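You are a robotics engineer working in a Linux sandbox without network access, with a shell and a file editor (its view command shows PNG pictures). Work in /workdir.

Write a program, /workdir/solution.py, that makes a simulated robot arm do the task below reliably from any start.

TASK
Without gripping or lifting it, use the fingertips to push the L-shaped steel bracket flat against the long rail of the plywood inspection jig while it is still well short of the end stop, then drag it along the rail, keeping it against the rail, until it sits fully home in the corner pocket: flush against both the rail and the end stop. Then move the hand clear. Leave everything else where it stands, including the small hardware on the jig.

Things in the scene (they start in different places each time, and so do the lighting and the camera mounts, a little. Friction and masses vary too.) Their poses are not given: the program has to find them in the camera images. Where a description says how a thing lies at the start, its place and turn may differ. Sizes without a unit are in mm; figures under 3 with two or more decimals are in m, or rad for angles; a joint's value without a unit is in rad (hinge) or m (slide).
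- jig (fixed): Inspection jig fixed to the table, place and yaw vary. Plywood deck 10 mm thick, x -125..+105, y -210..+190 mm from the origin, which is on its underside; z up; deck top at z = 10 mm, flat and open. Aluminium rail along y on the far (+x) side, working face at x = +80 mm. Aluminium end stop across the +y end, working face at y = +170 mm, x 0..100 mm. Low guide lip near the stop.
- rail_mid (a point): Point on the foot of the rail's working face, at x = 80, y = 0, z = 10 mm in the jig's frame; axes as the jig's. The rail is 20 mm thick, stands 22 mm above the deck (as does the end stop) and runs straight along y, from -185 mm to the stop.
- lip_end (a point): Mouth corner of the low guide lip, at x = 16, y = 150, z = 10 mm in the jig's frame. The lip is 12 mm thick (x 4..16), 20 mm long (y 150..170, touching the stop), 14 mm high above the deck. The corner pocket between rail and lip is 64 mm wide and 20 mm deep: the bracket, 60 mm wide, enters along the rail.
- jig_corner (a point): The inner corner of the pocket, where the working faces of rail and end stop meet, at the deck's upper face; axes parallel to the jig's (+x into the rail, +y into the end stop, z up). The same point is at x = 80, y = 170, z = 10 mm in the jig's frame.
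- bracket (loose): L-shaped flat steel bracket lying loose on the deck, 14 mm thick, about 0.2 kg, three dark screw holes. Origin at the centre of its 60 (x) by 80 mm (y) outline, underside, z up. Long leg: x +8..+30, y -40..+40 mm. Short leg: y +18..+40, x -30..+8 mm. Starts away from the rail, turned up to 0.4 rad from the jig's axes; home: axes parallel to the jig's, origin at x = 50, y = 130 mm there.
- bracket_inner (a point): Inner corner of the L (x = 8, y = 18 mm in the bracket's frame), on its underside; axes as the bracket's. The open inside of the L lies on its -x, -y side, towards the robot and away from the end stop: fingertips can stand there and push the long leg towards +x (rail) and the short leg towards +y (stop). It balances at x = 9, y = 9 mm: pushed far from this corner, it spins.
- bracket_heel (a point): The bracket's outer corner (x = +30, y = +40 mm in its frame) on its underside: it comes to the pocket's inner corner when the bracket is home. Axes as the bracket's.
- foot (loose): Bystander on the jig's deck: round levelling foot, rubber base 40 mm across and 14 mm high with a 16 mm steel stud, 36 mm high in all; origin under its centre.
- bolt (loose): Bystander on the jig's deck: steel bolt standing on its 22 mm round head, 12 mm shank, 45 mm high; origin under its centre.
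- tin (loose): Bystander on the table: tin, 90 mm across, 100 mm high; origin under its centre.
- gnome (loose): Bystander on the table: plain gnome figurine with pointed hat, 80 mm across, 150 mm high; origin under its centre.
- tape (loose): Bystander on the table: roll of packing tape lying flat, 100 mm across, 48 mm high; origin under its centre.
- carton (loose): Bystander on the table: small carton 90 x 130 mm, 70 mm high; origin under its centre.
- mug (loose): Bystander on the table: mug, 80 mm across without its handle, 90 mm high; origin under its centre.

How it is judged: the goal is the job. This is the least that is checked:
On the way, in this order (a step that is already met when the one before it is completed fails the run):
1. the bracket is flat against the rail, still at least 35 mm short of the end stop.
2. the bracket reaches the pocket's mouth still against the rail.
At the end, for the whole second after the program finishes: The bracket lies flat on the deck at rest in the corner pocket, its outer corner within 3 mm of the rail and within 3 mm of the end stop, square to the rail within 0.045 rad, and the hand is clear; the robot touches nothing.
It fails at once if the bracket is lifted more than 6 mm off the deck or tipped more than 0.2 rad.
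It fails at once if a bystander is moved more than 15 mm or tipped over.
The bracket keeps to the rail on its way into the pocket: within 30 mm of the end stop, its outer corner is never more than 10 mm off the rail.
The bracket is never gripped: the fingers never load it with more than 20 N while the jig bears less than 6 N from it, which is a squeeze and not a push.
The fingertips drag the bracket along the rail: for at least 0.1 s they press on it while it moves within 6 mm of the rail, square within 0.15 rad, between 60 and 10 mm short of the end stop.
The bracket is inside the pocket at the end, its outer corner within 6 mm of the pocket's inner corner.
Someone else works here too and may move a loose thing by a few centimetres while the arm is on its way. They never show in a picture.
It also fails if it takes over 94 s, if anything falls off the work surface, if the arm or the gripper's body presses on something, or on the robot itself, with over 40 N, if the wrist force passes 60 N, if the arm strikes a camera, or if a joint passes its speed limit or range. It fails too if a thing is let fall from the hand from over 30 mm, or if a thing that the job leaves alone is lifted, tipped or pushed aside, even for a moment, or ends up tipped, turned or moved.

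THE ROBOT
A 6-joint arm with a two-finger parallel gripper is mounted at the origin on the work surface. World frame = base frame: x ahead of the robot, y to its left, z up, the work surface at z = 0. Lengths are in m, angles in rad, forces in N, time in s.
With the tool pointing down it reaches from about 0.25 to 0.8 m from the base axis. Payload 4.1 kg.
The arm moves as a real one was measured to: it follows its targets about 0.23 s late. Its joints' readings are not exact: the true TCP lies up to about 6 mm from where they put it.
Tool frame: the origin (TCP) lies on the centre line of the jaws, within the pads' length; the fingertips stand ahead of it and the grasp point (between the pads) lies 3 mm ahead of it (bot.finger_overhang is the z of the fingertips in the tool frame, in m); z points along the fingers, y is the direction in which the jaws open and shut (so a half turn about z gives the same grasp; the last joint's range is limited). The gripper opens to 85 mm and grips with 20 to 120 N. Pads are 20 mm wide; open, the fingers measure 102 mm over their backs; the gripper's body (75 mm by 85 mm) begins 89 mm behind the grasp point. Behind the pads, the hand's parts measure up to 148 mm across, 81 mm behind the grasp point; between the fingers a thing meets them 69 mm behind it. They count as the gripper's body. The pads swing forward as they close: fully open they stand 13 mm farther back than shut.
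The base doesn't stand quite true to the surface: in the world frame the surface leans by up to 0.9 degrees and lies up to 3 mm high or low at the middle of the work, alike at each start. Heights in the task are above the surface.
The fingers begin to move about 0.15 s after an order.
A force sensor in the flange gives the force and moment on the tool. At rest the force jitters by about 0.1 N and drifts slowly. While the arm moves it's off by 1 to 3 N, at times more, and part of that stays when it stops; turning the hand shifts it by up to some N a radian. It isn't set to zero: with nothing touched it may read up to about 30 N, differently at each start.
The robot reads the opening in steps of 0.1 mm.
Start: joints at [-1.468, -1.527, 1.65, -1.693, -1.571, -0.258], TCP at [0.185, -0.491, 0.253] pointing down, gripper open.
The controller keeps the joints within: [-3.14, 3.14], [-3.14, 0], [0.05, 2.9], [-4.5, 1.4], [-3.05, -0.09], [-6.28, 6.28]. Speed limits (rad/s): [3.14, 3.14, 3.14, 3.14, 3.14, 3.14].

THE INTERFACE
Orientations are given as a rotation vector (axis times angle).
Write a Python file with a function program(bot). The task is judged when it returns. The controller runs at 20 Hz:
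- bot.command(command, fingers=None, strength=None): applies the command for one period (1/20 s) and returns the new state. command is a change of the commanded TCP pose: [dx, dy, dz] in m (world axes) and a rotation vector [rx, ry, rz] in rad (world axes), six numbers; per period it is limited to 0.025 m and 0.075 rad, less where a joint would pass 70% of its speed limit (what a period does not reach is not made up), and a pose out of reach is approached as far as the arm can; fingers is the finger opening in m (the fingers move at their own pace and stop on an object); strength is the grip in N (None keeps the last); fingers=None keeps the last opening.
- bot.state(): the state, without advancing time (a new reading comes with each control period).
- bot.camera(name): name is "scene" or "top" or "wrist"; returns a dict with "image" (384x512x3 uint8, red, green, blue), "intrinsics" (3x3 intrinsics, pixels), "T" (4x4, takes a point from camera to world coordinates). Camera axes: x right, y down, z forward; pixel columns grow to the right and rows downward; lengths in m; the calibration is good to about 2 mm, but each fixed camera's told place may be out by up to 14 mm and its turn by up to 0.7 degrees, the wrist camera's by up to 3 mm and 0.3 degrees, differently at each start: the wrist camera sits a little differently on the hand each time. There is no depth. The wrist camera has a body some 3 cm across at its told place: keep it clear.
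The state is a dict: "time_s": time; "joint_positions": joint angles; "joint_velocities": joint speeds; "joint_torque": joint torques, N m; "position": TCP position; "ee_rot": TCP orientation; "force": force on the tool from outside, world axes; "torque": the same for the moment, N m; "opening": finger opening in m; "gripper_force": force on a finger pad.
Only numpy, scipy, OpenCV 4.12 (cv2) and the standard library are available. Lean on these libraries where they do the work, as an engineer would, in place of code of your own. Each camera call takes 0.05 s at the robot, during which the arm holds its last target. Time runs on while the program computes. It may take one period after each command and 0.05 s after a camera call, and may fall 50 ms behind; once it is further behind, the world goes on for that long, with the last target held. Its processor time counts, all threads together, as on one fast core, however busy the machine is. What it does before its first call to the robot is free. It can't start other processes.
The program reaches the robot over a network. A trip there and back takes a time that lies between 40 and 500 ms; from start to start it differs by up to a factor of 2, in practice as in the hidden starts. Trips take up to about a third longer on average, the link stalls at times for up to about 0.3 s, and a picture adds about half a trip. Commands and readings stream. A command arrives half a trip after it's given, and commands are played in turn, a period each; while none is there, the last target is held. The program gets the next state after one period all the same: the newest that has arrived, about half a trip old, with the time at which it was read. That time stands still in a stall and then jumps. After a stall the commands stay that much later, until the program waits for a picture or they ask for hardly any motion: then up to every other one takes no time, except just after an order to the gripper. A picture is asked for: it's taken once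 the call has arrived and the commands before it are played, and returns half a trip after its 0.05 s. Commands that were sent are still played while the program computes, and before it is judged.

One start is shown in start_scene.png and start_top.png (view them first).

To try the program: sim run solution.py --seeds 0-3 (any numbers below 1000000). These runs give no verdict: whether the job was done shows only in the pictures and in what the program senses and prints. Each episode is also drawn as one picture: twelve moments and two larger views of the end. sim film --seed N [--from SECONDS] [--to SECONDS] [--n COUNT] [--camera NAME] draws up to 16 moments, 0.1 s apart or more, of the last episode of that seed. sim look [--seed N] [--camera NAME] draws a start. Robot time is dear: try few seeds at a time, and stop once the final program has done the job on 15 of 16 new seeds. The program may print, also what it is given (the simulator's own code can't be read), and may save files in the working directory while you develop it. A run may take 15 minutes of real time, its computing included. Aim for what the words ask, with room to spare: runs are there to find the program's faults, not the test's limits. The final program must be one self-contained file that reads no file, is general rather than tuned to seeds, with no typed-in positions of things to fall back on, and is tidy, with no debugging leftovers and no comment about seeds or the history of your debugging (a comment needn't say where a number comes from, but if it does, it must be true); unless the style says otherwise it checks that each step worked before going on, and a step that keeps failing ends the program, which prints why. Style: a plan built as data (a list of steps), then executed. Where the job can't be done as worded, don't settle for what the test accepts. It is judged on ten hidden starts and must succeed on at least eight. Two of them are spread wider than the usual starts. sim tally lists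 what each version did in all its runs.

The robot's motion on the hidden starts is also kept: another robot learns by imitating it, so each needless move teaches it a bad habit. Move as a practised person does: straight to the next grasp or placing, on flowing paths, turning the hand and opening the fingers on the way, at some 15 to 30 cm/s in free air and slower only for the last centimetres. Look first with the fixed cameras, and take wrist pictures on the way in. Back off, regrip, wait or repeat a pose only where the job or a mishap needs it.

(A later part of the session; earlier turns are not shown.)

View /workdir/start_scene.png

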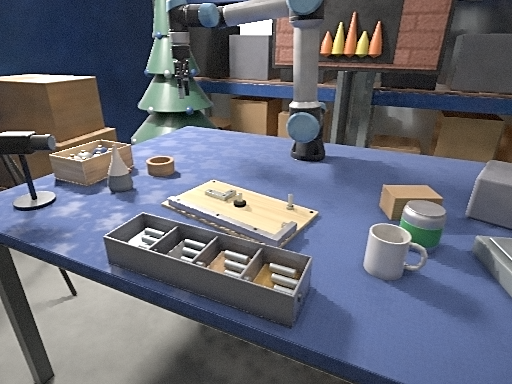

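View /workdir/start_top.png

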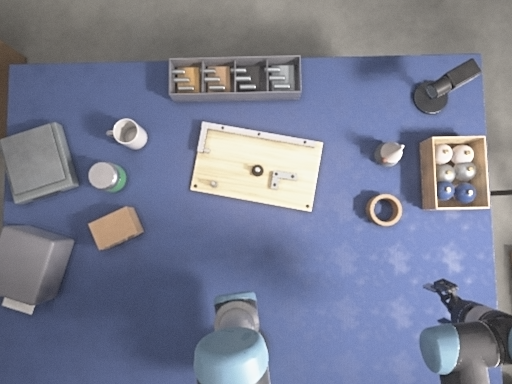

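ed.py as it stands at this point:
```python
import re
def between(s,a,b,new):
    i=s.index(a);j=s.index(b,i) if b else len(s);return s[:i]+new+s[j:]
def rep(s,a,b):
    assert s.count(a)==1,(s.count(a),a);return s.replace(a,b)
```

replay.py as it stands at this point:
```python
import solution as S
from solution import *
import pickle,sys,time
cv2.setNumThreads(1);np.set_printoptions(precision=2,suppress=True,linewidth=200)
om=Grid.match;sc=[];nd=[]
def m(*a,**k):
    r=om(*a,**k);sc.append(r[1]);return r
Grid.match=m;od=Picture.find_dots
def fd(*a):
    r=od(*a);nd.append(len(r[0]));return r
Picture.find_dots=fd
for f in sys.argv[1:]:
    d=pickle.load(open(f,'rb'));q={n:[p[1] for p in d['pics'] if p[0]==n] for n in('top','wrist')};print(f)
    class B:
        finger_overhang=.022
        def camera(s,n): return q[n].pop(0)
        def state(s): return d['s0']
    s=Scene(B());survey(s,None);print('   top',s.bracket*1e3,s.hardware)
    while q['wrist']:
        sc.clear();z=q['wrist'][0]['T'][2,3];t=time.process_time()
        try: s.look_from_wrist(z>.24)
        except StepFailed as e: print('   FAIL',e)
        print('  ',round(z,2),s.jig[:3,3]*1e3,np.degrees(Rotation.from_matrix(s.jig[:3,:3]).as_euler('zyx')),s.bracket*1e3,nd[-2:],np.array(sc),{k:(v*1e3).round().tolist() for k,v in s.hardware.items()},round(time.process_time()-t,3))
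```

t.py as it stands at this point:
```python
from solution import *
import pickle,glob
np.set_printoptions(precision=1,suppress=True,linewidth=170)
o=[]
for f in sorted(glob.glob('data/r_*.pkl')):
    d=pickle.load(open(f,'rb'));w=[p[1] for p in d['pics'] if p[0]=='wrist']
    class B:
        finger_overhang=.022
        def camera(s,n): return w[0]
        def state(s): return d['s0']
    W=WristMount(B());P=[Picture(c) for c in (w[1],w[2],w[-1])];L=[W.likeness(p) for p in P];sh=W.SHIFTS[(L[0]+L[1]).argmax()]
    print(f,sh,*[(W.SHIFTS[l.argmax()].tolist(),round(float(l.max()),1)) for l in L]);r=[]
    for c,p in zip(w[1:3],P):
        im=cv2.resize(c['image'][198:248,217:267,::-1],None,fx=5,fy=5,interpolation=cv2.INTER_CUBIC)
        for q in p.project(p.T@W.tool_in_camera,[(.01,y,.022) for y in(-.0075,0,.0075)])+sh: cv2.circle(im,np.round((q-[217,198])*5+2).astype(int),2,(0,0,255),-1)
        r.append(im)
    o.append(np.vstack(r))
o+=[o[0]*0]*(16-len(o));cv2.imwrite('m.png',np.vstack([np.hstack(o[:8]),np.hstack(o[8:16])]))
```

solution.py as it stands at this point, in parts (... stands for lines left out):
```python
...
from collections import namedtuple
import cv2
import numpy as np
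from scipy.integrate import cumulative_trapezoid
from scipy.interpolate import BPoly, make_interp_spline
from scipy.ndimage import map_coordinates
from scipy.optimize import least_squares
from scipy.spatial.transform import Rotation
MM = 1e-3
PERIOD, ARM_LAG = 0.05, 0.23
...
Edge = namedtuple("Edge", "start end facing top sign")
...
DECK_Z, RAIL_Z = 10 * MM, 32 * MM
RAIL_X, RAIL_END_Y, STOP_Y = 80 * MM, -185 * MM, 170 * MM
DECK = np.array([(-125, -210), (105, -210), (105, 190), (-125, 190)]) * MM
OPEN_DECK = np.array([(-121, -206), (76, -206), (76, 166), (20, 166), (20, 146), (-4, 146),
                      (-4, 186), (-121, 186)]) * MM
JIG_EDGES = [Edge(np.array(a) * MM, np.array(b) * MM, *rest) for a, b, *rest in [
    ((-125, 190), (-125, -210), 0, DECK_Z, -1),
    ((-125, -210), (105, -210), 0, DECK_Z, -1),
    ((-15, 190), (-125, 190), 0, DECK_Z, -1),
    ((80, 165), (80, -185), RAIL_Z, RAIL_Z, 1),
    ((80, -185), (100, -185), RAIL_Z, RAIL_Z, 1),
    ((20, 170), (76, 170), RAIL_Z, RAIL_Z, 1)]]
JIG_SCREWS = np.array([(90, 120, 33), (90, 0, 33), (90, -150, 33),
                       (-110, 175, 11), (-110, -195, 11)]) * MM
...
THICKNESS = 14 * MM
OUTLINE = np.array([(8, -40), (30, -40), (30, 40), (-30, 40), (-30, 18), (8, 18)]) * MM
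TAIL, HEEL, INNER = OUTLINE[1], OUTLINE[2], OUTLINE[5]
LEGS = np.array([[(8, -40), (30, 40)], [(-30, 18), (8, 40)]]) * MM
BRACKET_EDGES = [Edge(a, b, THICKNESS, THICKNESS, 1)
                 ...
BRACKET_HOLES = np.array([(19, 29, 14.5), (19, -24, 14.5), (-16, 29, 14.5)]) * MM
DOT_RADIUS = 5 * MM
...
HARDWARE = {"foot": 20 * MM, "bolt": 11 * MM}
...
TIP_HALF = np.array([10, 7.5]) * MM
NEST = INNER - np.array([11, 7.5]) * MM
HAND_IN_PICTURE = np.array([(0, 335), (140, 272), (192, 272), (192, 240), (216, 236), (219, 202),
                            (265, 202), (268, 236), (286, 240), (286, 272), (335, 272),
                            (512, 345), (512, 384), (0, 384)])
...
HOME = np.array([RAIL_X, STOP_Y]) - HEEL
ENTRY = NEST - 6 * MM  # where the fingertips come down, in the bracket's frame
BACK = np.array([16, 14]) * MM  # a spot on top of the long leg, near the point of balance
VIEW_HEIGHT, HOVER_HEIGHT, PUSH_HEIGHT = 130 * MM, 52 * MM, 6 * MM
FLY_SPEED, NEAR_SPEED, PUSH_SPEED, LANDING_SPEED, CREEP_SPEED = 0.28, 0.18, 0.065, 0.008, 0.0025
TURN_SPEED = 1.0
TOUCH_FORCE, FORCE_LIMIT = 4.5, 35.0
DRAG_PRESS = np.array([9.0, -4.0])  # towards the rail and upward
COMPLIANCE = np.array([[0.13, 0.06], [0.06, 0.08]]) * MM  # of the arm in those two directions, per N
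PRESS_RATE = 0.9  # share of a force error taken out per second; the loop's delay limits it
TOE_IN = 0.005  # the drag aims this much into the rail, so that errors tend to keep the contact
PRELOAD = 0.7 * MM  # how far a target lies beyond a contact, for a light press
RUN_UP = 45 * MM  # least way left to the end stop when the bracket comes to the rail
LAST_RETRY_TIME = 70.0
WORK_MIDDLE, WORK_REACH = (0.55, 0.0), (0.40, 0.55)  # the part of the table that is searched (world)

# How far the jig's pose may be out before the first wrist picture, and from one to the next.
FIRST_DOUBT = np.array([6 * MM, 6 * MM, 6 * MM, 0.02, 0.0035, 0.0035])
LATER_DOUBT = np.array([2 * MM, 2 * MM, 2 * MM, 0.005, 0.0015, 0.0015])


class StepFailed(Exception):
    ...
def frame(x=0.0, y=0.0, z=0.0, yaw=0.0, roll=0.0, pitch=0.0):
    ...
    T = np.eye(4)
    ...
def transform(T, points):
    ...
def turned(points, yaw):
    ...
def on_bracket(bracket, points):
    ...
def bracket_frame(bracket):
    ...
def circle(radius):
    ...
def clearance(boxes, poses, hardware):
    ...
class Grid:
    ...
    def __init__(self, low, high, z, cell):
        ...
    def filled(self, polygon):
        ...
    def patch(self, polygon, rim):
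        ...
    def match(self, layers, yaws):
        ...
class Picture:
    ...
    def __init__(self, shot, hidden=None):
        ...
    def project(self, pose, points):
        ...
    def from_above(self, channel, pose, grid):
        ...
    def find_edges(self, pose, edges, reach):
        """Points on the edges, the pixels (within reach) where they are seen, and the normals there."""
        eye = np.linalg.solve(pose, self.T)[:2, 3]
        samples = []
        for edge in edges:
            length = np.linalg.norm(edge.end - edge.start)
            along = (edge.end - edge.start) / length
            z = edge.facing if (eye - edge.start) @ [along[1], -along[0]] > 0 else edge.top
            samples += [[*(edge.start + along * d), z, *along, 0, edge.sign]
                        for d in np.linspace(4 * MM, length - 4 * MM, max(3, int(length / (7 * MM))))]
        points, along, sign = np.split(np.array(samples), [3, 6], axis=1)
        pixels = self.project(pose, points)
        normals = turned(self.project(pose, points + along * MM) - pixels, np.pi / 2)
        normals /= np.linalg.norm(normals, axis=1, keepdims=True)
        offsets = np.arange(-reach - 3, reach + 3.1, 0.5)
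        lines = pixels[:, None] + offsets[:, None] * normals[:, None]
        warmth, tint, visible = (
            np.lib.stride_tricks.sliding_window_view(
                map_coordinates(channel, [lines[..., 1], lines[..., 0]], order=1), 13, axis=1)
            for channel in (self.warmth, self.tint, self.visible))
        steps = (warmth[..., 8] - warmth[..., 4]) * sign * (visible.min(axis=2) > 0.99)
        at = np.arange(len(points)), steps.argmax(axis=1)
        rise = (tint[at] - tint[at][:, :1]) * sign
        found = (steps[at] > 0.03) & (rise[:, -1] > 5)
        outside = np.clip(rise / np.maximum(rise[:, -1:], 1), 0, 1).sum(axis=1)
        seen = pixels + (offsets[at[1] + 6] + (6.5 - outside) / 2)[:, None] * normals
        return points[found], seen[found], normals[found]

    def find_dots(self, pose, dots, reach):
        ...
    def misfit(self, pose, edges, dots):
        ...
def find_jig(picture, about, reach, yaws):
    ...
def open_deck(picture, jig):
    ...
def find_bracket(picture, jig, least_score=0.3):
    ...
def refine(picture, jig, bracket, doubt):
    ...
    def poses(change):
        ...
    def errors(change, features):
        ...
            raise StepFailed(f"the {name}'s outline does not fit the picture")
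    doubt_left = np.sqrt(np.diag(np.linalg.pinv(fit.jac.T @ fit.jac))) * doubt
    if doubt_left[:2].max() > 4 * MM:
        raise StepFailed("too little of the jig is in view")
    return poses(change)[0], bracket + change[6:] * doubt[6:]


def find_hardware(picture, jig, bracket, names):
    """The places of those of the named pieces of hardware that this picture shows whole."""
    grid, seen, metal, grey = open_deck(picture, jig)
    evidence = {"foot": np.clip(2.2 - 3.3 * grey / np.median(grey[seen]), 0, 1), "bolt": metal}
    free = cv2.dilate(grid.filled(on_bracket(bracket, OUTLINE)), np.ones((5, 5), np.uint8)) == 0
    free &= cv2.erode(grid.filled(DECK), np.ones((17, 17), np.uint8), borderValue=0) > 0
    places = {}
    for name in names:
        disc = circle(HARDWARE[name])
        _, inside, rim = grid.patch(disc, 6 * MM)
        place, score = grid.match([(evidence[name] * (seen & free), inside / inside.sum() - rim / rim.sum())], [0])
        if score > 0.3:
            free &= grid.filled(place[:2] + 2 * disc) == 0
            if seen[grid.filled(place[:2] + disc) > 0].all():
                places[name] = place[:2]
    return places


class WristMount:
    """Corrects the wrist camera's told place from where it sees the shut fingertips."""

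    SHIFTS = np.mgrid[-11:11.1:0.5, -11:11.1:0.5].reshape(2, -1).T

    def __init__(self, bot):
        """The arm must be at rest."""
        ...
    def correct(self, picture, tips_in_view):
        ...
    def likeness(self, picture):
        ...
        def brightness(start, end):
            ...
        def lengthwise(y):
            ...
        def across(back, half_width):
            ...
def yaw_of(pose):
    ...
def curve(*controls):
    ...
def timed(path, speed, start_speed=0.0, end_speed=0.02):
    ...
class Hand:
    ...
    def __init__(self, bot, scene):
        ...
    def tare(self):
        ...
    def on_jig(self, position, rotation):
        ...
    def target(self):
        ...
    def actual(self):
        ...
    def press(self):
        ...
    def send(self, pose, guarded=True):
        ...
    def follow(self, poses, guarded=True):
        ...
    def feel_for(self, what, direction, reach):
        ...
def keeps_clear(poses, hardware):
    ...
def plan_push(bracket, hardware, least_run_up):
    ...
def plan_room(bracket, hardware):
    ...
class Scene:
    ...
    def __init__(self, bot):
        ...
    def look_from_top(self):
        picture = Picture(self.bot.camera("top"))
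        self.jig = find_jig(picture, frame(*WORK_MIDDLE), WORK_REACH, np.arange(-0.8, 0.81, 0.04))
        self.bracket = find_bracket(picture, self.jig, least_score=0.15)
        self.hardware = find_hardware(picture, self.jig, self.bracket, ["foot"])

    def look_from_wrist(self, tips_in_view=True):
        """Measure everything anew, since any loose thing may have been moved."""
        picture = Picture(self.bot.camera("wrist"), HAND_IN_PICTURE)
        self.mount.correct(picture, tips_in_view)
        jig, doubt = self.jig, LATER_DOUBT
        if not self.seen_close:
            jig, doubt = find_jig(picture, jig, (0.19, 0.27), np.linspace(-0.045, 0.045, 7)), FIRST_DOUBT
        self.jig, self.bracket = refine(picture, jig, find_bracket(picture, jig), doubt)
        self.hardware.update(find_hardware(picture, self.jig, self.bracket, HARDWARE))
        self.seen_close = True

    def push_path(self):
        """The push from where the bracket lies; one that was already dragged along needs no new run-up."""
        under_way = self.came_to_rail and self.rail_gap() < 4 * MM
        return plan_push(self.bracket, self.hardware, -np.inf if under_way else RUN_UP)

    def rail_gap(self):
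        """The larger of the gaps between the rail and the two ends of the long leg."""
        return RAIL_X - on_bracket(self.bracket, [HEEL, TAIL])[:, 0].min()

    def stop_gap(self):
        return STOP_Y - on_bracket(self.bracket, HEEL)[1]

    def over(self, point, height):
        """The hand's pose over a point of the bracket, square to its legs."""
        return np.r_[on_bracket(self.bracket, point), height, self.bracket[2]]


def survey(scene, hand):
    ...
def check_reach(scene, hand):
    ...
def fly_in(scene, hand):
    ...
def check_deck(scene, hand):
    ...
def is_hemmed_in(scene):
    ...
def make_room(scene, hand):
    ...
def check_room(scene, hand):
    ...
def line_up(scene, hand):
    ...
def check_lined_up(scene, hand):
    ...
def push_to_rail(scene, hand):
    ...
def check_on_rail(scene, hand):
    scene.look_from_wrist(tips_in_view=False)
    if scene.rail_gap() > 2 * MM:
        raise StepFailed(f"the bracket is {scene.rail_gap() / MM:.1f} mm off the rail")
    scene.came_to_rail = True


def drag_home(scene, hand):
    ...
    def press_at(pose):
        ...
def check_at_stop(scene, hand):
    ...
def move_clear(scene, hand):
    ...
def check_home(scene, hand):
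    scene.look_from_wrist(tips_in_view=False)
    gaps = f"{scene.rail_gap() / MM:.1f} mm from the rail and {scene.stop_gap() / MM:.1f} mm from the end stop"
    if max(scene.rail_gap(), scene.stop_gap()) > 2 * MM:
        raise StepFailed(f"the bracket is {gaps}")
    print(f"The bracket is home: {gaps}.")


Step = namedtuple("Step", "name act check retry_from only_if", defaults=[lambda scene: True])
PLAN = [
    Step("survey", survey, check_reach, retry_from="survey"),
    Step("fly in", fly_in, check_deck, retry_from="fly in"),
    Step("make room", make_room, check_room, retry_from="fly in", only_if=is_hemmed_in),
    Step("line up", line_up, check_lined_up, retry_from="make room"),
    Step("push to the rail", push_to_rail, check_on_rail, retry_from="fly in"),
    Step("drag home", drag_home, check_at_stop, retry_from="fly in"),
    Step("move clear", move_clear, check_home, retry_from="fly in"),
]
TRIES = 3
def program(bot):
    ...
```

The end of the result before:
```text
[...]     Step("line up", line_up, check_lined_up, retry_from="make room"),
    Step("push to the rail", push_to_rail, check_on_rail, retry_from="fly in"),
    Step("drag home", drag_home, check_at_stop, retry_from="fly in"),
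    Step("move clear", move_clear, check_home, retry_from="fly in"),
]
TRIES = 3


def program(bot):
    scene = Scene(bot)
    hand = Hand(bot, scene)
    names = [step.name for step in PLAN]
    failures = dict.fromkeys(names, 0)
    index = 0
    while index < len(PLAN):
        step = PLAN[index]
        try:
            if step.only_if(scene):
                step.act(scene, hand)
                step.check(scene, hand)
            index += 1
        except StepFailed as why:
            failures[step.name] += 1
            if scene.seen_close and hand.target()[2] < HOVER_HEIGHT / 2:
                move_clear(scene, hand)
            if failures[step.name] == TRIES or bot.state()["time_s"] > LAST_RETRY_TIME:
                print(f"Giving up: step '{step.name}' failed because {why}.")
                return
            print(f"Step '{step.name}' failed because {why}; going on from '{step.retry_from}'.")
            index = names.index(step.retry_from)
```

```bash
cd /workdir; cat > e8.py <<'E'
from ed import *
s=open('solution.py').read()
s=between(s,'def find_hardware','class WristMount','''def find_hardware(picture, jig, bracket, names, known):
    """The places of the named pieces of hardware. A known place is kept until it is seen bare."""
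    grid, seen, metal, grey = open_deck(picture, jig)
    evidence = {"foot": np.clip(2.2 - 3.3 * grey / np.median(grey[seen]), 0, 1), "bolt": metal}
    free = seen & (cv2.dilate(grid.filled(on_bracket(bracket, OUTLINE)), np.ones((5, 5), np.uint8)) == 0)
    free &= cv2.erode(grid.filled(DECK), np.ones((17, 17), np.uint8), borderValue=0) > 0
    places = {}
    for name in names:
        disc = circle(HARDWARE[name])
        if name in known:
            spot = grid.filled(known[name] + disc) > 0
            if not seen[spot].all() or evidence[name][spot].mean() > 0.15:
                places[name] = known[name]
        _, inside, rim = grid.patch(disc, 6 * MM)
        place, score = grid.match([(evidence[name] * free, inside / inside.sum() - rim / rim.sum())], [0])
        if score > 0.3:
            free &= grid.filled(place[:2] + 2 * disc) == 0
            if seen[grid.filled(place[:2] + disc) > 0].all():
                places[name] = place[:2]
    return places


''')
s=rep(s,'self.bracket, ["foot"])','self.bracket, ["foot"], {})  # the bolt is too small')
s=rep(s,'self.hardware.update(find_hardware(picture, self.jig, self.bracket, HARDWARE))','self.hardware = find_hardware(picture, self.jig, self.bracket, HARDWARE, self.hardware)')
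s=rep(s,'''    scene.came_to_rail = True
''','''    if not scene.came_to_rail and scene.stop_gap() < RUN_UP - 5 * MM:
        raise StepFailed("the bracket came to the rail too near the end stop")
    scene.came_to_rail = True
    print(f"The bracket is flat on the rail: {scene.gaps()}.")
''')
s=rep(s,'''    def over(self''','''    def gaps(self):
        return f"{self.rail_gap() / MM:.1f} mm from the rail and {self.stop_gap() / MM:.1f} mm from the end stop"

    def over(self''')
s=between(s,'    gaps = f"{scene','\n\nStep = ','''    if max(scene.rail_gap(), scene.stop_gap()) > FLUSH:
        raise StepFailed(f"the bracket is {scene.gaps()}")
    print(f"The bracket is home: {scene.gaps()}.")
''')
s=rep(s,'if scene.rail_gap() > 2 * MM:','if scene.rail_gap() > FLUSH:')
s=rep(s,'LAST_RETRY_TIME = 70.0\n','FLUSH = 2 * MM  # largest measured gap that counts as touching\nTRIES, LAST_RETRY_TIME = 3, 70.0\n')
s=rep(s,']\nTRIES = 3\n',']\n')
s=rep(s,'one that was already dragged along needs','one that was already brought to the rail needs')
s=rep(s,'''        warmth, tint, visible = (
''','''        # Along each normal, pick the 6-pixel window with the steepest step, then place the step within it.
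        warmth, tint, visible = (
''')
open('solution.py','w').write(s)
E
python3 e8.py; python3 replay.py data/r_*.pkl > rp.log; grep -c FAIL rp.log; grep -v -e top -e data rp.log | sed -E 's/^ *([0-9.]+) .*\] (\[[0-9], [0-9]\])/\1 \2/' | cut -c1-100 | sort | awk 'NR%2==0'; sim run solution.py --seeds 2000-2007
```

```text
0
0.21 [1, 2] [0.71 0.1  0.02] {'foot': [-27.0, -26.0]} 0.053
0.21 [1, 2] [0.72 0.11 0.03] {'foot': [-39.0, -6.0], 'bolt': [-79.0, 90.0]} 0.048
0.21 [1, 2] [0.74 0.11 0.06] {'foot': [-19.0, -4.0]} 0.051
0.21 [1, 2] [0.8  0.04 0.05] {'foot': [-39.0, -2.0]} 0.049
0.21 [2, 2] [0.74 0.08 0.11] {'foot': [-35.0, -8.0]} 0.05
0.21 [2, 2] [0.74 0.15 0.31] {'foot': [-25.0, -128.0]} 0.048
0.21 [2, 2] [0.76 0.07 0.11] {'foot': [-31.0, -144.0], 'bolt': [-59.0, 114.0]} 0.048
0.21 [2, 2] [0.78 0.12 0.06] {'foot': [-39.0, -136.0], 'bolt': [-71.0, 118.0]} 0.05
0.21 [2, 2] [0.83 0.08 0.03] {'foot': [-21.0, -144.0], 'bolt': [-71.0, 124.0]} 0.048
0.26 [2, 2] [0.84 0.66 0.06] {'foot': [-41.0, -12.0], 'bolt': [-79.0, 90.0]} 0.058
0.27 [1, 3] [0.98 0.63 0.46] {'foot': [-25.0, -132.0], 'bolt': [-63.0, 100.0]} 0.054
0.27 [1, 3] [1.06 0.72 0.39] {'foot': [-23.0, -20.0], 'bolt': [-59.0, 92.0]} 0.056
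0.27 [2, 1] [0.65 0.73 0.49] {'foot': [-41.0, -10.0], 'bolt': [-79.0, 90.0]} 0.054
0.27 [2, 3] [1.12 0.72 0.5 ] {'foot': [-31.0, -144.0], 'bolt': [-59.0, 114.0]} 0.053
0.27 [2, 3] [1.13 0.75 0.08] {'foot': [-39.0, -136.0], 'bolt': [-71.0, 118.0]} 0.058
0.27 [3, 2] [0.83 0.06 0.55] {'foot': [-21.0, -144.0], 'bolt': [-71.0, 124.0]} 0.056
0.28 [1, 3] [1.16 0.63 0.05] {'foot': [-27.0, -26.0]} 0.061
0.28 [2, 3] [1.16 0.73 0.07] {'foot': [-23.0, -20.0]} 0.051
0.28 [5, 3] [1.23 0.74 0.6 ] {'foot': [-39.0, -144.0], 'bolt': [-83.0, 106.0]} 0.061
0.32 [2, 3] [1.12 0.03 0.06] {'foot': [-25.0, -132.0], 'bolt': [-63.0, 100.0]} 0.059
0.32 [2, 3] [1.14 0.07 0.04] {'foot': [-31.0, -144.0], 'bolt': [-59.0, 114.0]} 0.056
0.32 [2, 3] [1.14 0.76 0.2 ] {'foot': [-23.0, -10.0]} 0.056
0.32 [2, 3] [1.15 0.03 0.06] {'foot': [-31.0, -148.0], 'bolt': [-67.0, 118.0]} 0.056
0.32 [2, 3] [1.16 0.06 0.05] {'foot': [-25.0, -128.0]} 0.053
0.32 [2, 3] [1.17 0.01 0.04] {'foot': [-31.0, -142.0], 'bolt': [-65.0, 128.0]} 0.051
0.32 [2, 3] [1.19 0.   0.07] {'foot': [-21.0, -144.0], 'bolt': [-71.0, 124.0]} 0.057
0.33 [2, 3] [1.15 0.74 0.08] {'foot': [-39.0, -6.0], 'bolt': [-79.0, 90.0]} 0.05
0.33 [5, 3] [0.78 1.15 0.73 0.45] {'foot': [-39.0, -138.0], 'bolt': [-71.0, 118.0]} 0.089
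0.35 [1, 3] [0.54 1.23 0.7  0.05] {'foot': [-19.0, -4.0]} 0.08
0.35 [2, 3] [0.69 1.22 0.65 0.53] {'foot': [-43.0, -10.0], 'bolt': [-79.0, 90.0]} 0.084
0.35 [3, 2] [0.69 0.65 0.65 0.47] {'foot': [-29.0, -148.0], 'bolt': [-67.0, 118.0]} 0.084
0.35 [3, 3] [0.59 1.14 0.62 0.1 ] {'foot': [-27.0, -24.0]} 0.091
0.35 [4, 3] [0.68 1.2  0.71 0.15] {'foot': [-25.0, -128.0]} 0.088
0.35 [4, 3] [0.78 0.88 0.6  0.46] {'foot': [-25.0, -134.0], 'bolt': [-63.0, 100.0]} 0.09
0.35 [5, 3] [0.81 1.17 0.68 0.43] {'foot': [-31.0, -144.0], 'bolt': [-59.0, 114.0]} 0.085
seed 2000: ran (17.76 s)
  peaks (forces smoothed over 0.04 s; joint_speed as a share of its limit): {'wrist_N': 23.01, 'joint_speed': 0.2}
  printed:
    The bracket is flat on the rail: 0.1 mm from the rail and 215.8 mm from the end stop.
    The bracket is home: 0.6 mm from the rail and 0.0 mm from the end stop.
seed 2001: ran (14.92 s, 0.06 s of it while the program computed)
  peaks (forces smoothed over 0.04 s; joint_speed as a share of its limit): {'wrist_N': 19.9, 'joint_speed': 0.2}
  printed:
    The bracket is flat on the rail: 0.1 mm from the rail and 84.3 mm from the end stop.
    The bracket is home: 0.2 mm from the rail and 0.3 mm from the end stop.
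seed 2002: ran (15.17 s, 0.05 s of it while the program computed)
  peaks (forces smoothed over 0.04 s; joint_speed as a share of its limit): {'wrist_N': 21.22, 'joint_speed': 0.24}
  printed:
    The bracket is flat on the rail: 0.0 mm from the rail and 114.9 mm from the end stop.
    The bracket is home: 0.2 mm from the rail and 0.1 mm from the end stop.
seed 2003: ran (17.22 s, 0.05 s of it while the program computed)
  peaks (forces smoothed over 0.04 s; joint_speed as a share of its limit): {'wrist_N': 21.22, 'joint_speed': 0.2}
  printed:
    The bracket is flat on the rail: 0.2 mm from the rail and 237.4 mm from the end stop.
    The bracket is home: 0.3 mm from the rail and 0.1 mm from the end stop.
seed 2004: ran (15.67 s)
  peaks (forces smoothed over 0.04 s; joint_speed as a share of its limit): {'wrist_N': 16.09, 'joint_speed': 0.2}
  printed:
    The bracket is flat on the rail: 0.2 mm from the rail and 179.9 mm from the end stop.
    The bracket is home: 0.4 mm from the rail and 0.2 mm from the end stop.
seed 2005: ran (16.84 s, 0.05 s of it while the program computed)
  peaks (forces smoothed over 0.04 s; joint_speed as a share of its limit): {'wrist_N': 18.15, 'joint_speed': 0.18}
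  printed:
    The bracket is flat on the rail: 0.3 mm from the rail and 252.7 mm from the end stop.
    The bracket is home: 0.2 mm from the rail and 0.1 mm from the end stop.
seed 2006: ran (15.97 s, 0.05 s of it while the program computed)
  peaks (forces smoothed over 0.04 s; joint_speed as a share of its limit): {'wrist_N': 18.75, 'joint_speed': 0.18}
  printed:
    The bracket is flat on the rail: 0.2 mm from the rail and 223.7 mm from the end stop.
    The bracket is home: 0.4 mm from the rail and 0.1 mm from the end stop.
seed 2007: ran (15.82 s, 0.05 s of it while the program computed)
  peaks (forces smoothed over 0.04 s; joint_speed as a share of its limit): {'wrist_N': 19.08, 'joint_speed': 0.19}
  printed:
    The bracket is flat on the rail: 0.2 mm from the rail and 256.3 mm from the end stop.
    The bracket is home: 0.2 mm from the rail and 0.1 mm from the end stop.
seed 2000 drawn, picture: /workdir/pics/film_28_2000.png
seed 2001 drawn, picture: /workdir/pics/film_28_2001.png
seed 2002 drawn, picture: /workdir/pics/film_28_2002.png
seed 2003 drawn, picture: /workdir/pics/film_28_2003.png
seed 2004 drawn, picture: /workdir/pics/film_28_2004.png
seed 2005 drawn, picture: /workdir/pics/film_28_2005.png
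seed 2006 drawn, picture: /workdir/pics/film_28_2006.png
seed 2007 drawn, picture: /workdir/pics/film_28_2007.png
8 run
```

```bash
cd /workdir; cat > t.py <<'E'
from solution import *
import pickle,glob
np.set_printoptions(precision=0,suppress=True)
om=Grid.match;sc=[]
def m(*a,**k):
    r=om(*a,**k);sc.append(r);return r
Grid.match=m
for f in sorted(glob.glob('data/r_*')):
    d=pickle.load(open(f,'rb'));q={n:[p[1] for p in d['pics'] if p[0]==n] for n in('top','wrist')}
    class B:
        finger_overhang=.022
        def camera(s,n): return q[n].pop(0)
        def state(s): return d['s0']
    s=Scene(B());survey(s,None)
    while q['wrist']:
        z=q['wrist'][0]['T'][2,3];s.look_from_wrist(z>.24)
        for n,(p,v) in zip(HARDWARE,sc[-2:]):
            if (p[0]>0 and v>.1) or .2<v<.35: print(f,round(z,2),n,p*1e3,round(v,2))
E
python3 t.py
cat > sheet.py <<'E'
import sys,glob,cv2,numpy as np,subprocess
o=[]
for s in sys.argv[1:]:
    f=cv2.imread(sorted(glob.glob(f'pics/film_*_{s}.png'))[-1])[675:]
    t=cv2.resize(cv2.imread(subprocess.check_output(['sim','look','--seed',s,'--camera','top'],text=True).split()[1]),(600,450),interpolation=cv2.INTER_CUBIC)
    r=np.hstack([np.vstack([t[110:310,70:500],f[110:310,670:1100]]),f[30:430,40:600]]);cv2.putText(r,s,(440,20),0,.7,(255,255,255),2);o.append(r)
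cv2.imwrite('m.png',np.vstack([np.hstack(o[i:i+2]) for i in range(0,len(o),2)]))
E
python3 sheet.py $(seq 2000 2007)
```

View /workdir/m.png

```text
data/r_1499040.pkl 0.21 foot [  71. -124.    0.] 0.11
data/r_1499040.pkl 0.33 foot [-37.  -6.   0.] 0.35
data/r_1499040.pkl 0.33 bolt [-73.  94.   0.] 0.24
data/r_1499040.pkl 0.27 foot [  69. -126.    0.] 0.1
data/r_1499040.pkl 0.21 foot [  69. -126.    0.] 0.1
data/r_1499040.pkl 0.21 foot [69. 64.  0.] 0.11
data/r_1507689.pkl 0.21 bolt [  29. -184.    0.] 0.11
data/r_1525956.pkl 0.21 foot [71. -8.  0.] 0.11
data/r_1525956.pkl 0.32 bolt [ 67. -76.   0.] 0.2
data/r_1568097.pkl 0.21 bolt [ -11. -126.    0.] 0.31
data/r_65045.pkl 0.32 bolt [-61. -94.   0.] 0.25
data/r_65047.pkl 0.21 foot [ 69. -64.   0.] 0.1
data/r_65049.pkl 0.21 foot [ 61. 154.   0.] 0.12
```

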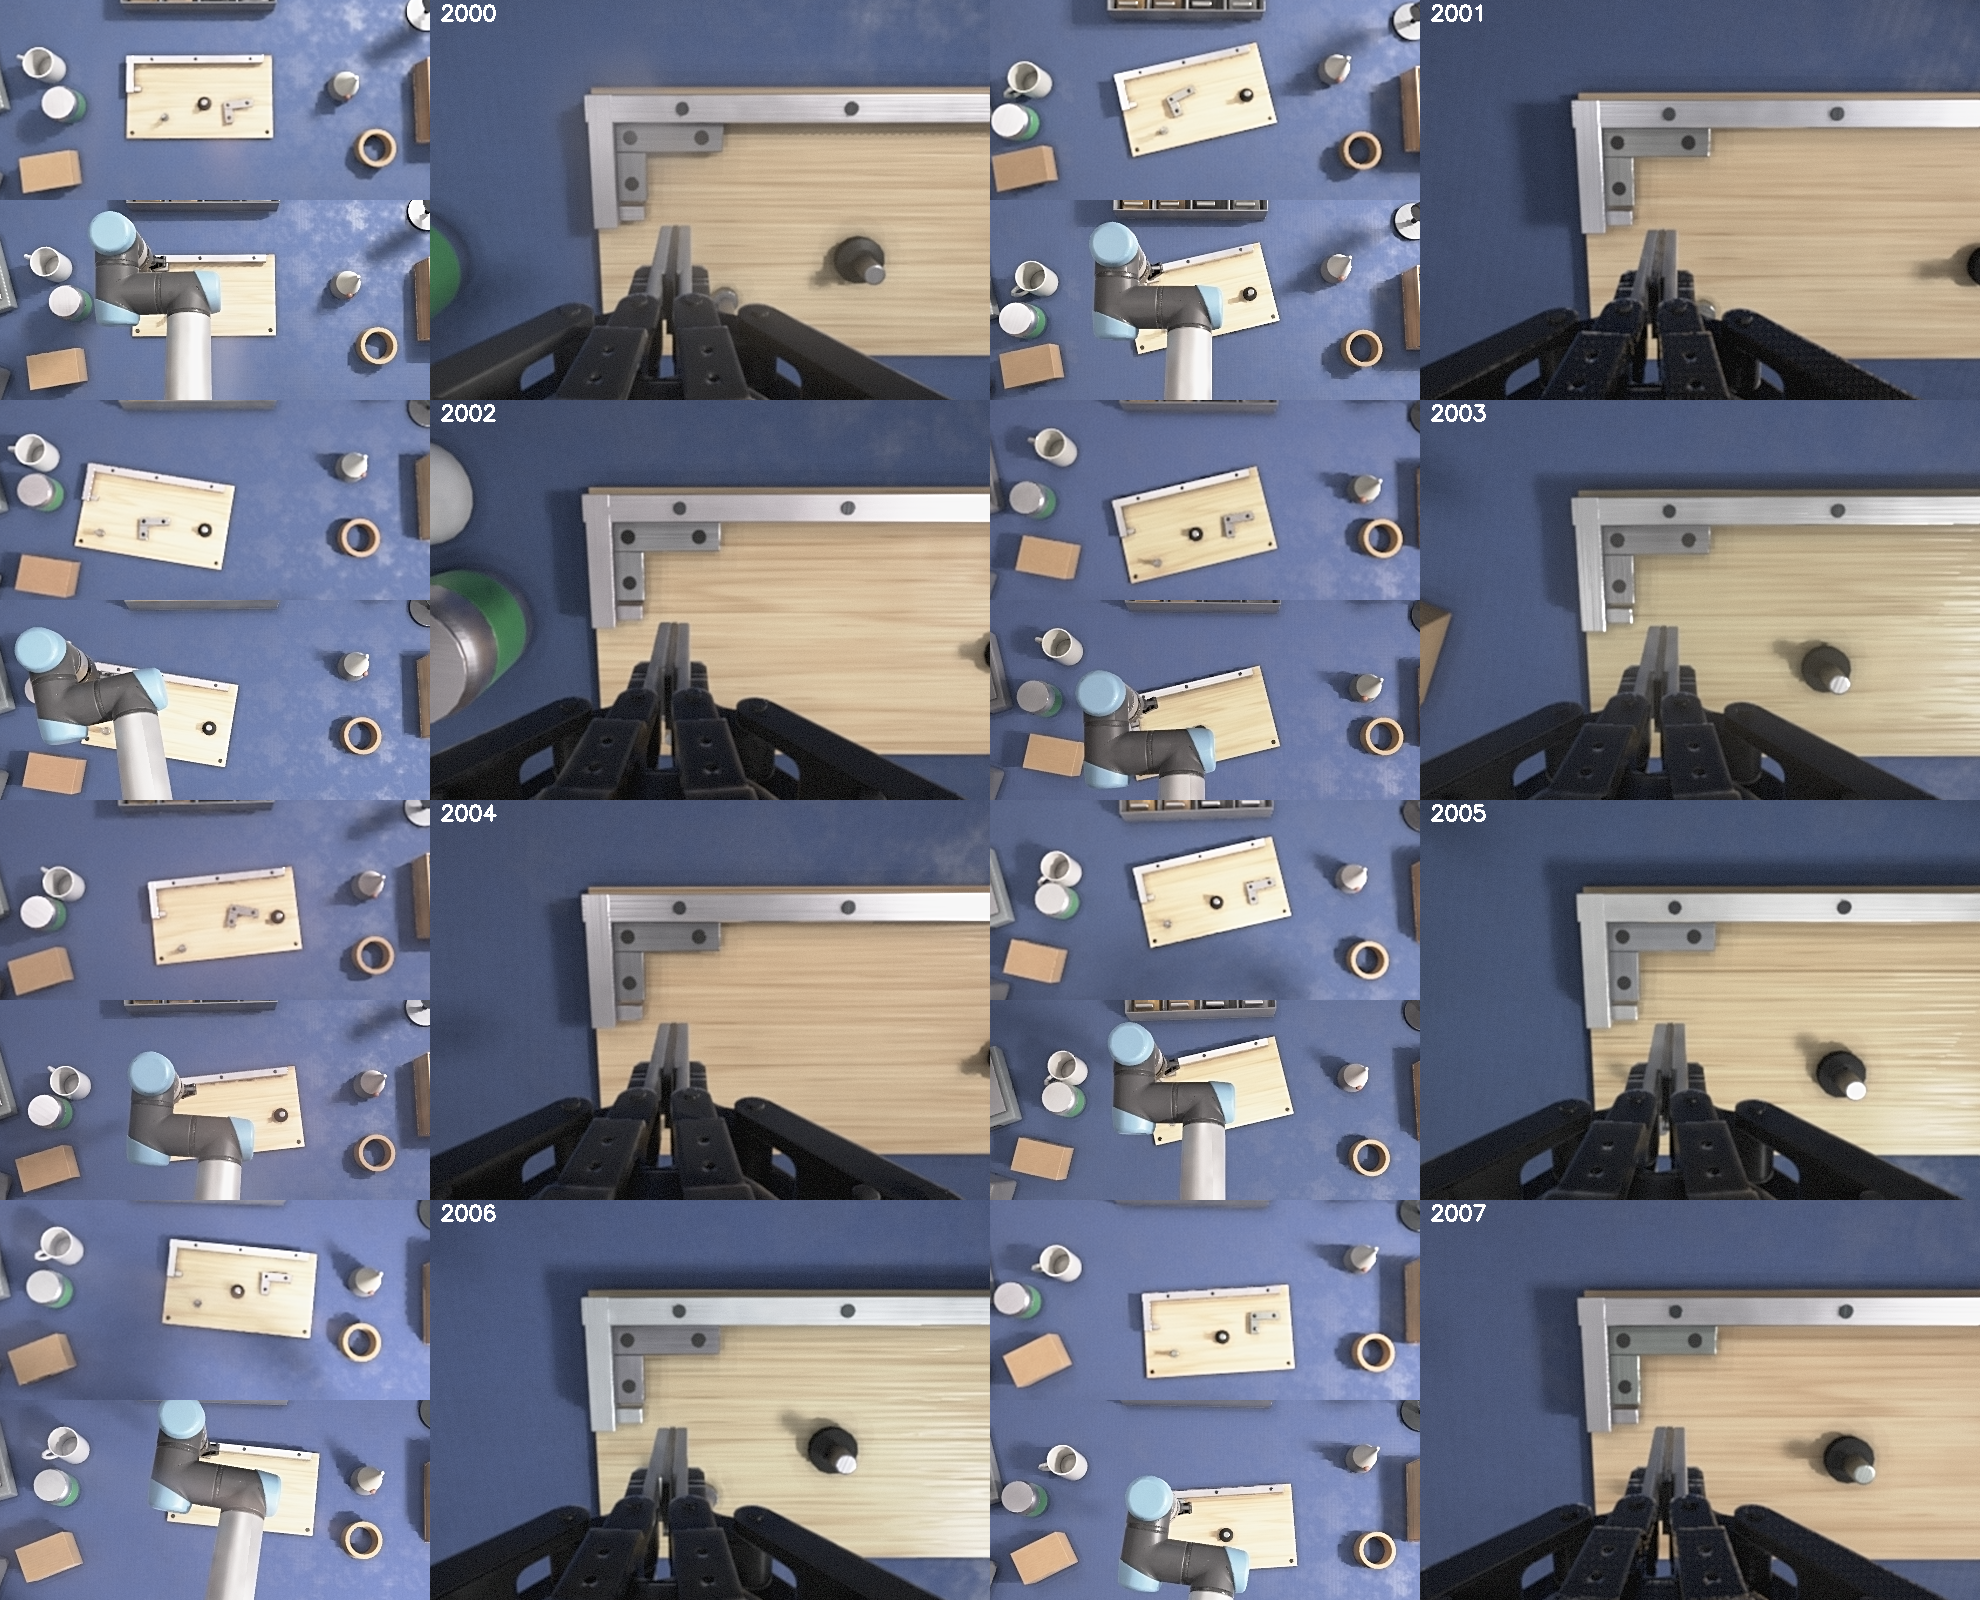

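```bash
cd /workdir; sim run solution.py --seeds 2008-2015 | grep -v drawn; python3 sheet.py $(seq 2008 2015); sim tally
```

View /workdir/m.png

```text
seed 2008: ran (14.92 s, 0.05 s of it while the program computed)
  peaks (forces smoothed over 0.04 s; joint_speed as a share of its limit): {'wrist_N': 21.94, 'joint_speed': 0.22}
  printed:
    The bracket is flat on the rail: 0.1 mm from the rail and 78.1 mm from the end stop.
    The bracket is home: 0.3 mm from the rail and -0.1 mm from the end stop.
seed 2009: ran (13.72 s, 0.06 s of it while the program computed)
  peaks (forces smoothed over 0.04 s; joint_speed as a share of its limit): {'wrist_N': 18.57, 'joint_speed': 0.2}
  printed:
    The bracket is flat on the rail: 0.1 mm from the rail and 185.1 mm from the end stop.
    The bracket is home: 0.4 mm from the rail and 0.1 mm from the end stop.
seed 2010: ran (16.42 s)
  peaks (forces smoothed over 0.04 s; joint_speed as a share of its limit): {'wrist_N': 16.44, 'joint_speed': 0.21}
  printed:
    The bracket is flat on the rail: 0.2 mm from the rail and 259.9 mm from the end stop.
    The bracket is home: 0.5 mm from the rail and 0.0 mm from the end stop.
seed 2011: ran (17.28 s)
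  peaks (forces smoothed over 0.04 s; joint_speed as a share of its limit): {'wrist_N': 22.33, 'joint_speed': 0.17}
  printed:
    The bracket is flat on the rail: 0.3 mm from the rail and 234.3 mm from the end stop.
    The bracket is home: 0.4 mm from the rail and 0.2 mm from the end stop.
seed 2012: ran (15.4 s, 0.05 s of it while the program computed)
  peaks (forces smoothed over 0.04 s; joint_speed as a share of its limit): {'wrist_N': 20.54, 'joint_speed': 0.22}
  printed:
    The bracket is flat on the rail: 0.0 mm from the rail and 103.2 mm from the end stop.
    The bracket is home: 0.3 mm from the rail and 0.1 mm from the end stop.
seed 2013: ran (14.09 s, 0.06 s of it while the program computed)
  peaks (forces smoothed over 0.04 s; joint_speed as a share of its limit): {'wrist_N': 16.59, 'joint_speed': 0.19}
  printed:
    The bracket is flat on the rail: 0.0 mm from the rail and 80.7 mm from the end stop.
    The bracket is home: 0.6 mm from the rail and 0.1 mm from the end stop.
seed 2014: ran (17.38 s, 0.05 s of it while the program computed)
  peaks (forces smoothed over 0.04 s; joint_speed as a share of its limit): {'wrist_N': 15.48, 'joint_speed': 0.33}
  printed:
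    The bracket is flat on the rail: 0.1 mm from the rail and 199.6 mm from the end stop.
    The bracket is home: 0.6 mm from the rail and 0.3 mm from the end stop.
seed 2015: ran (17.44 s, 0.05 s of it while the program computed)
  peaks (forces smoothed over 0.04 s; joint_speed as a share of its limit): {'wrist_N': 23.69, 'joint_speed': 0.17}
  printed:
    The bracket is flat on the rail: 0.1 mm from the rail and 218.6 mm from the end stop.
    The bracket is home: 0.7 mm from the rail and -0.1 mm from the end stop.
8 run
version 1, probe0.py: 1 runs, on seeds 0; peak wrist force 0 N, highest fall 0 mm, largest shift of a thing to be left alone 0 mm
version 2, probe1.py: 3 runs, on seeds 5-6,22; peak wrist force 1 N, highest fall 0 mm, largest shift of a thing to be left alone 0 mm
version 3, probe2.py: 1 runs, on seeds 3; peak wrist force 22 N, highest fall 0 mm, largest shift of a thing to be left alone 0 mm
version 4, dev.py: 3 runs, on seeds 4-6; peak wrist force 23 N, highest fall 0 mm, largest shift of a thing to be left alone 0 mm
version 5, dev.py: 3 runs, on seeds 23,35,165; peak wrist force 22 N, highest fall 0 mm, largest shift of a thing to be left alone 0 mm
version 6, dev.py: 6 runs, on seeds 1000-1005; peak wrist force 29 N, highest fall 0 mm, largest shift of a thing to be left alone 0 mm
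version 7, dev.py: 1 runs, on seeds 22; peak wrist force 18 N, highest fall 0 mm, largest shift of a thing to be left alone 0 mm
version 8, dev.py: 2 runs, on seeds 165,195; peak wrist force 19 N, highest fall 0 mm, largest shift of a thing to be left alone 0 mm
version 9, solution.py as it stands: 16 runs, on seeds 2000-2015; peak wrist force 24 N, highest fall 0 mm, largest shift of a thing to be left alone 0 mm
```

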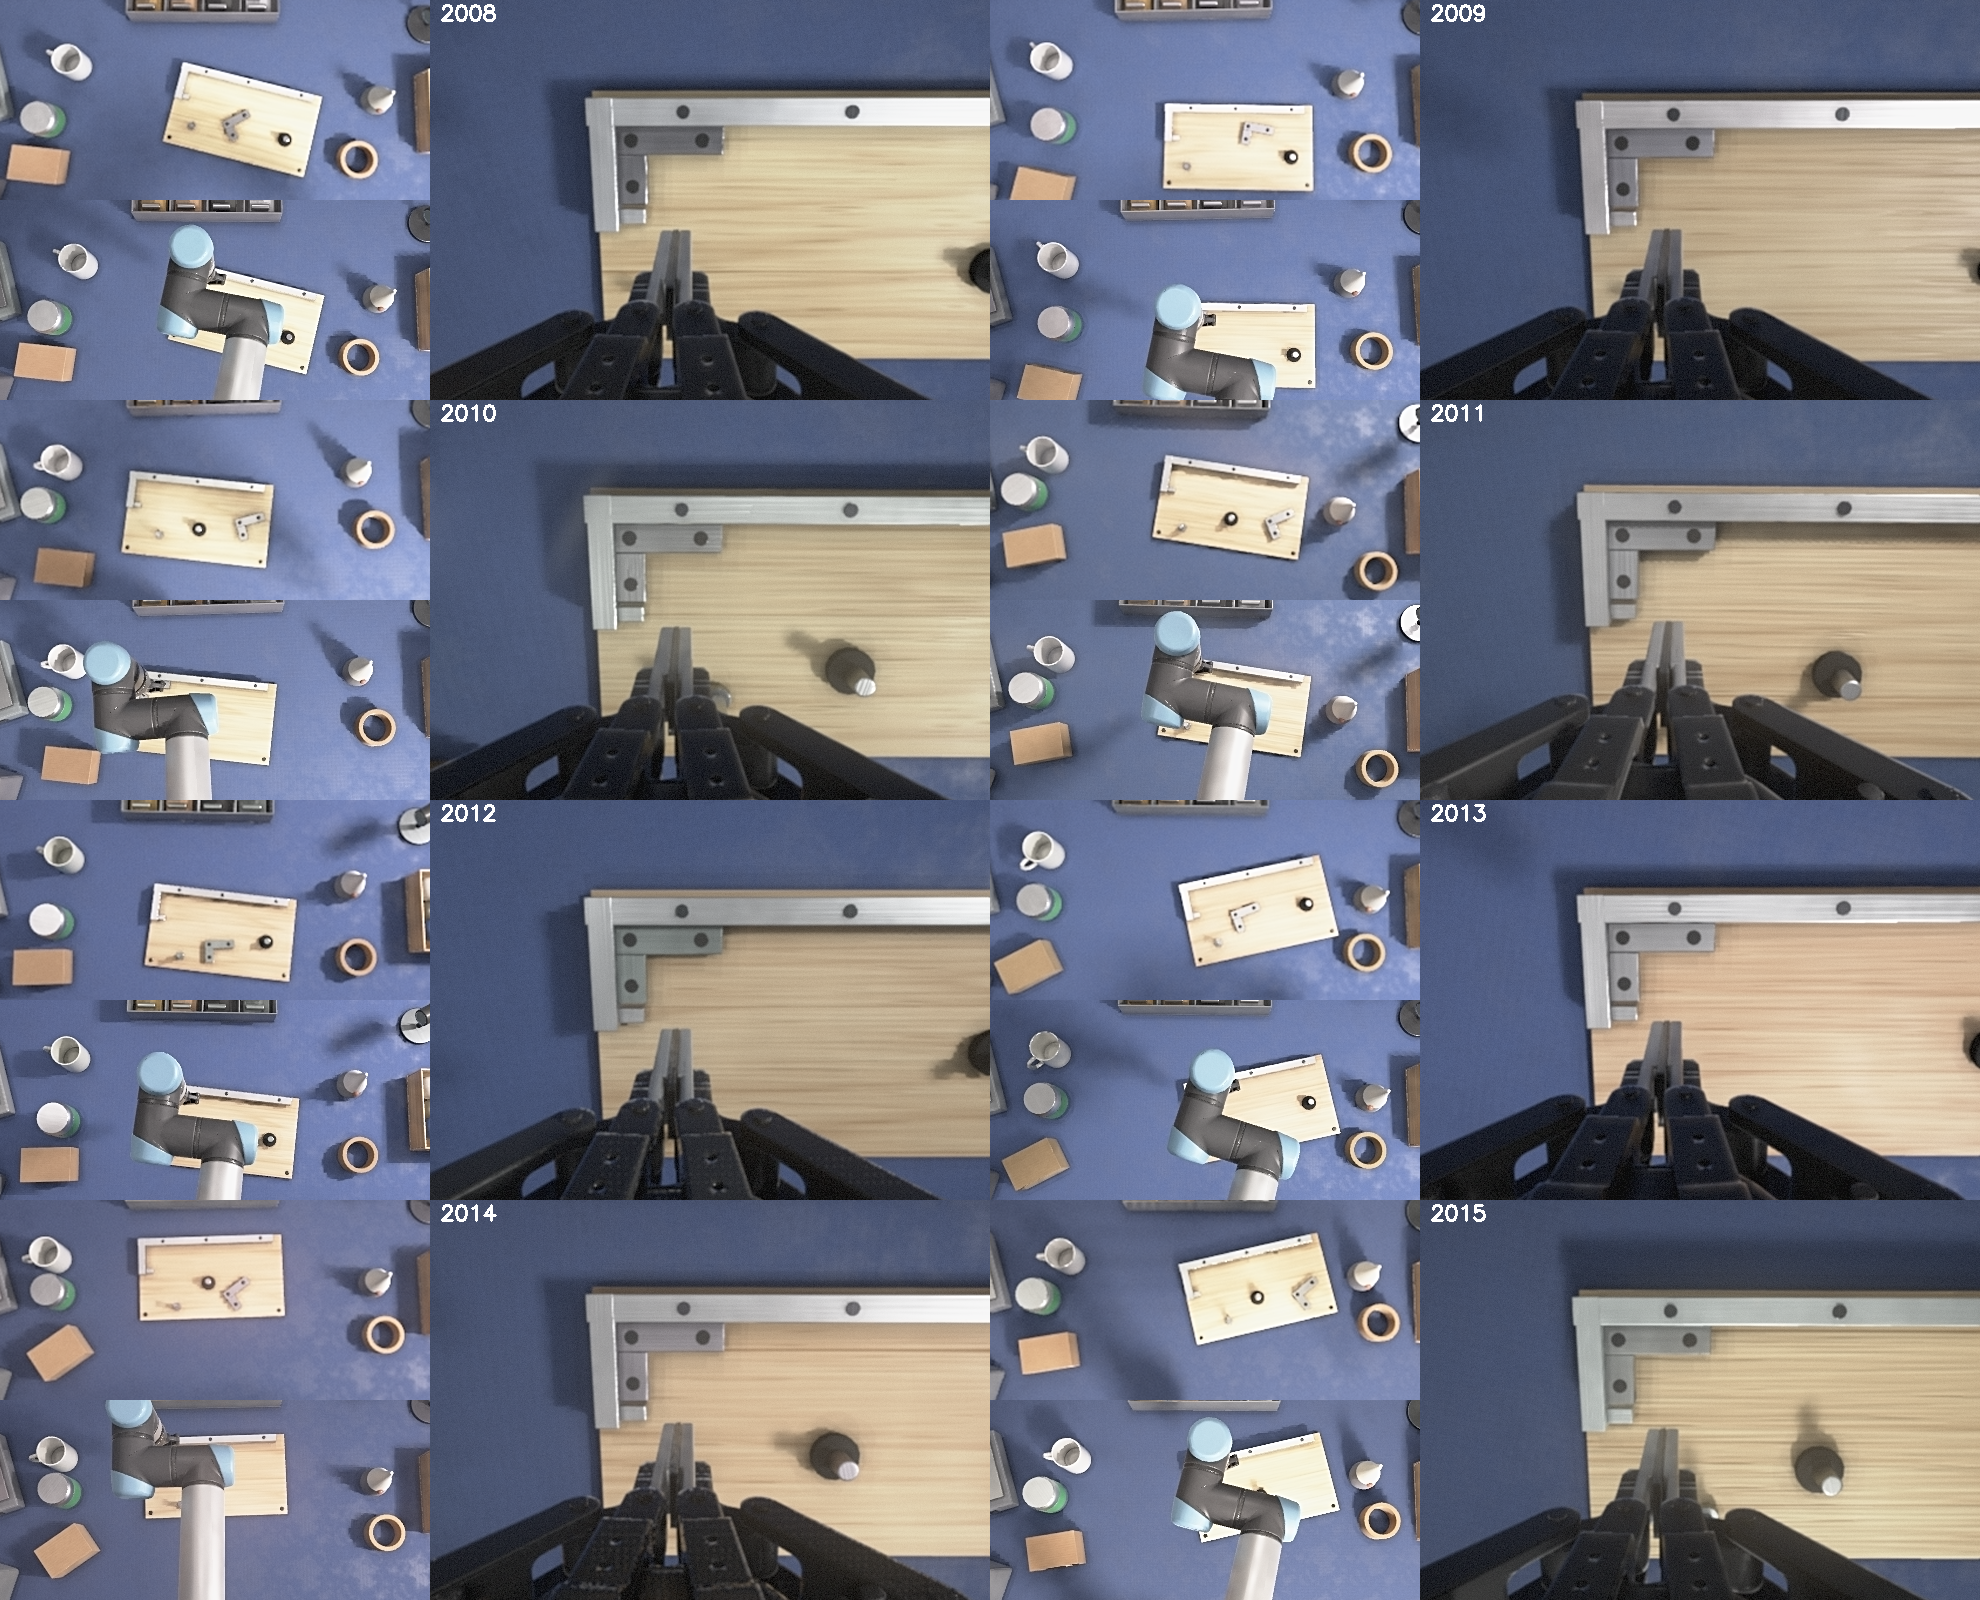

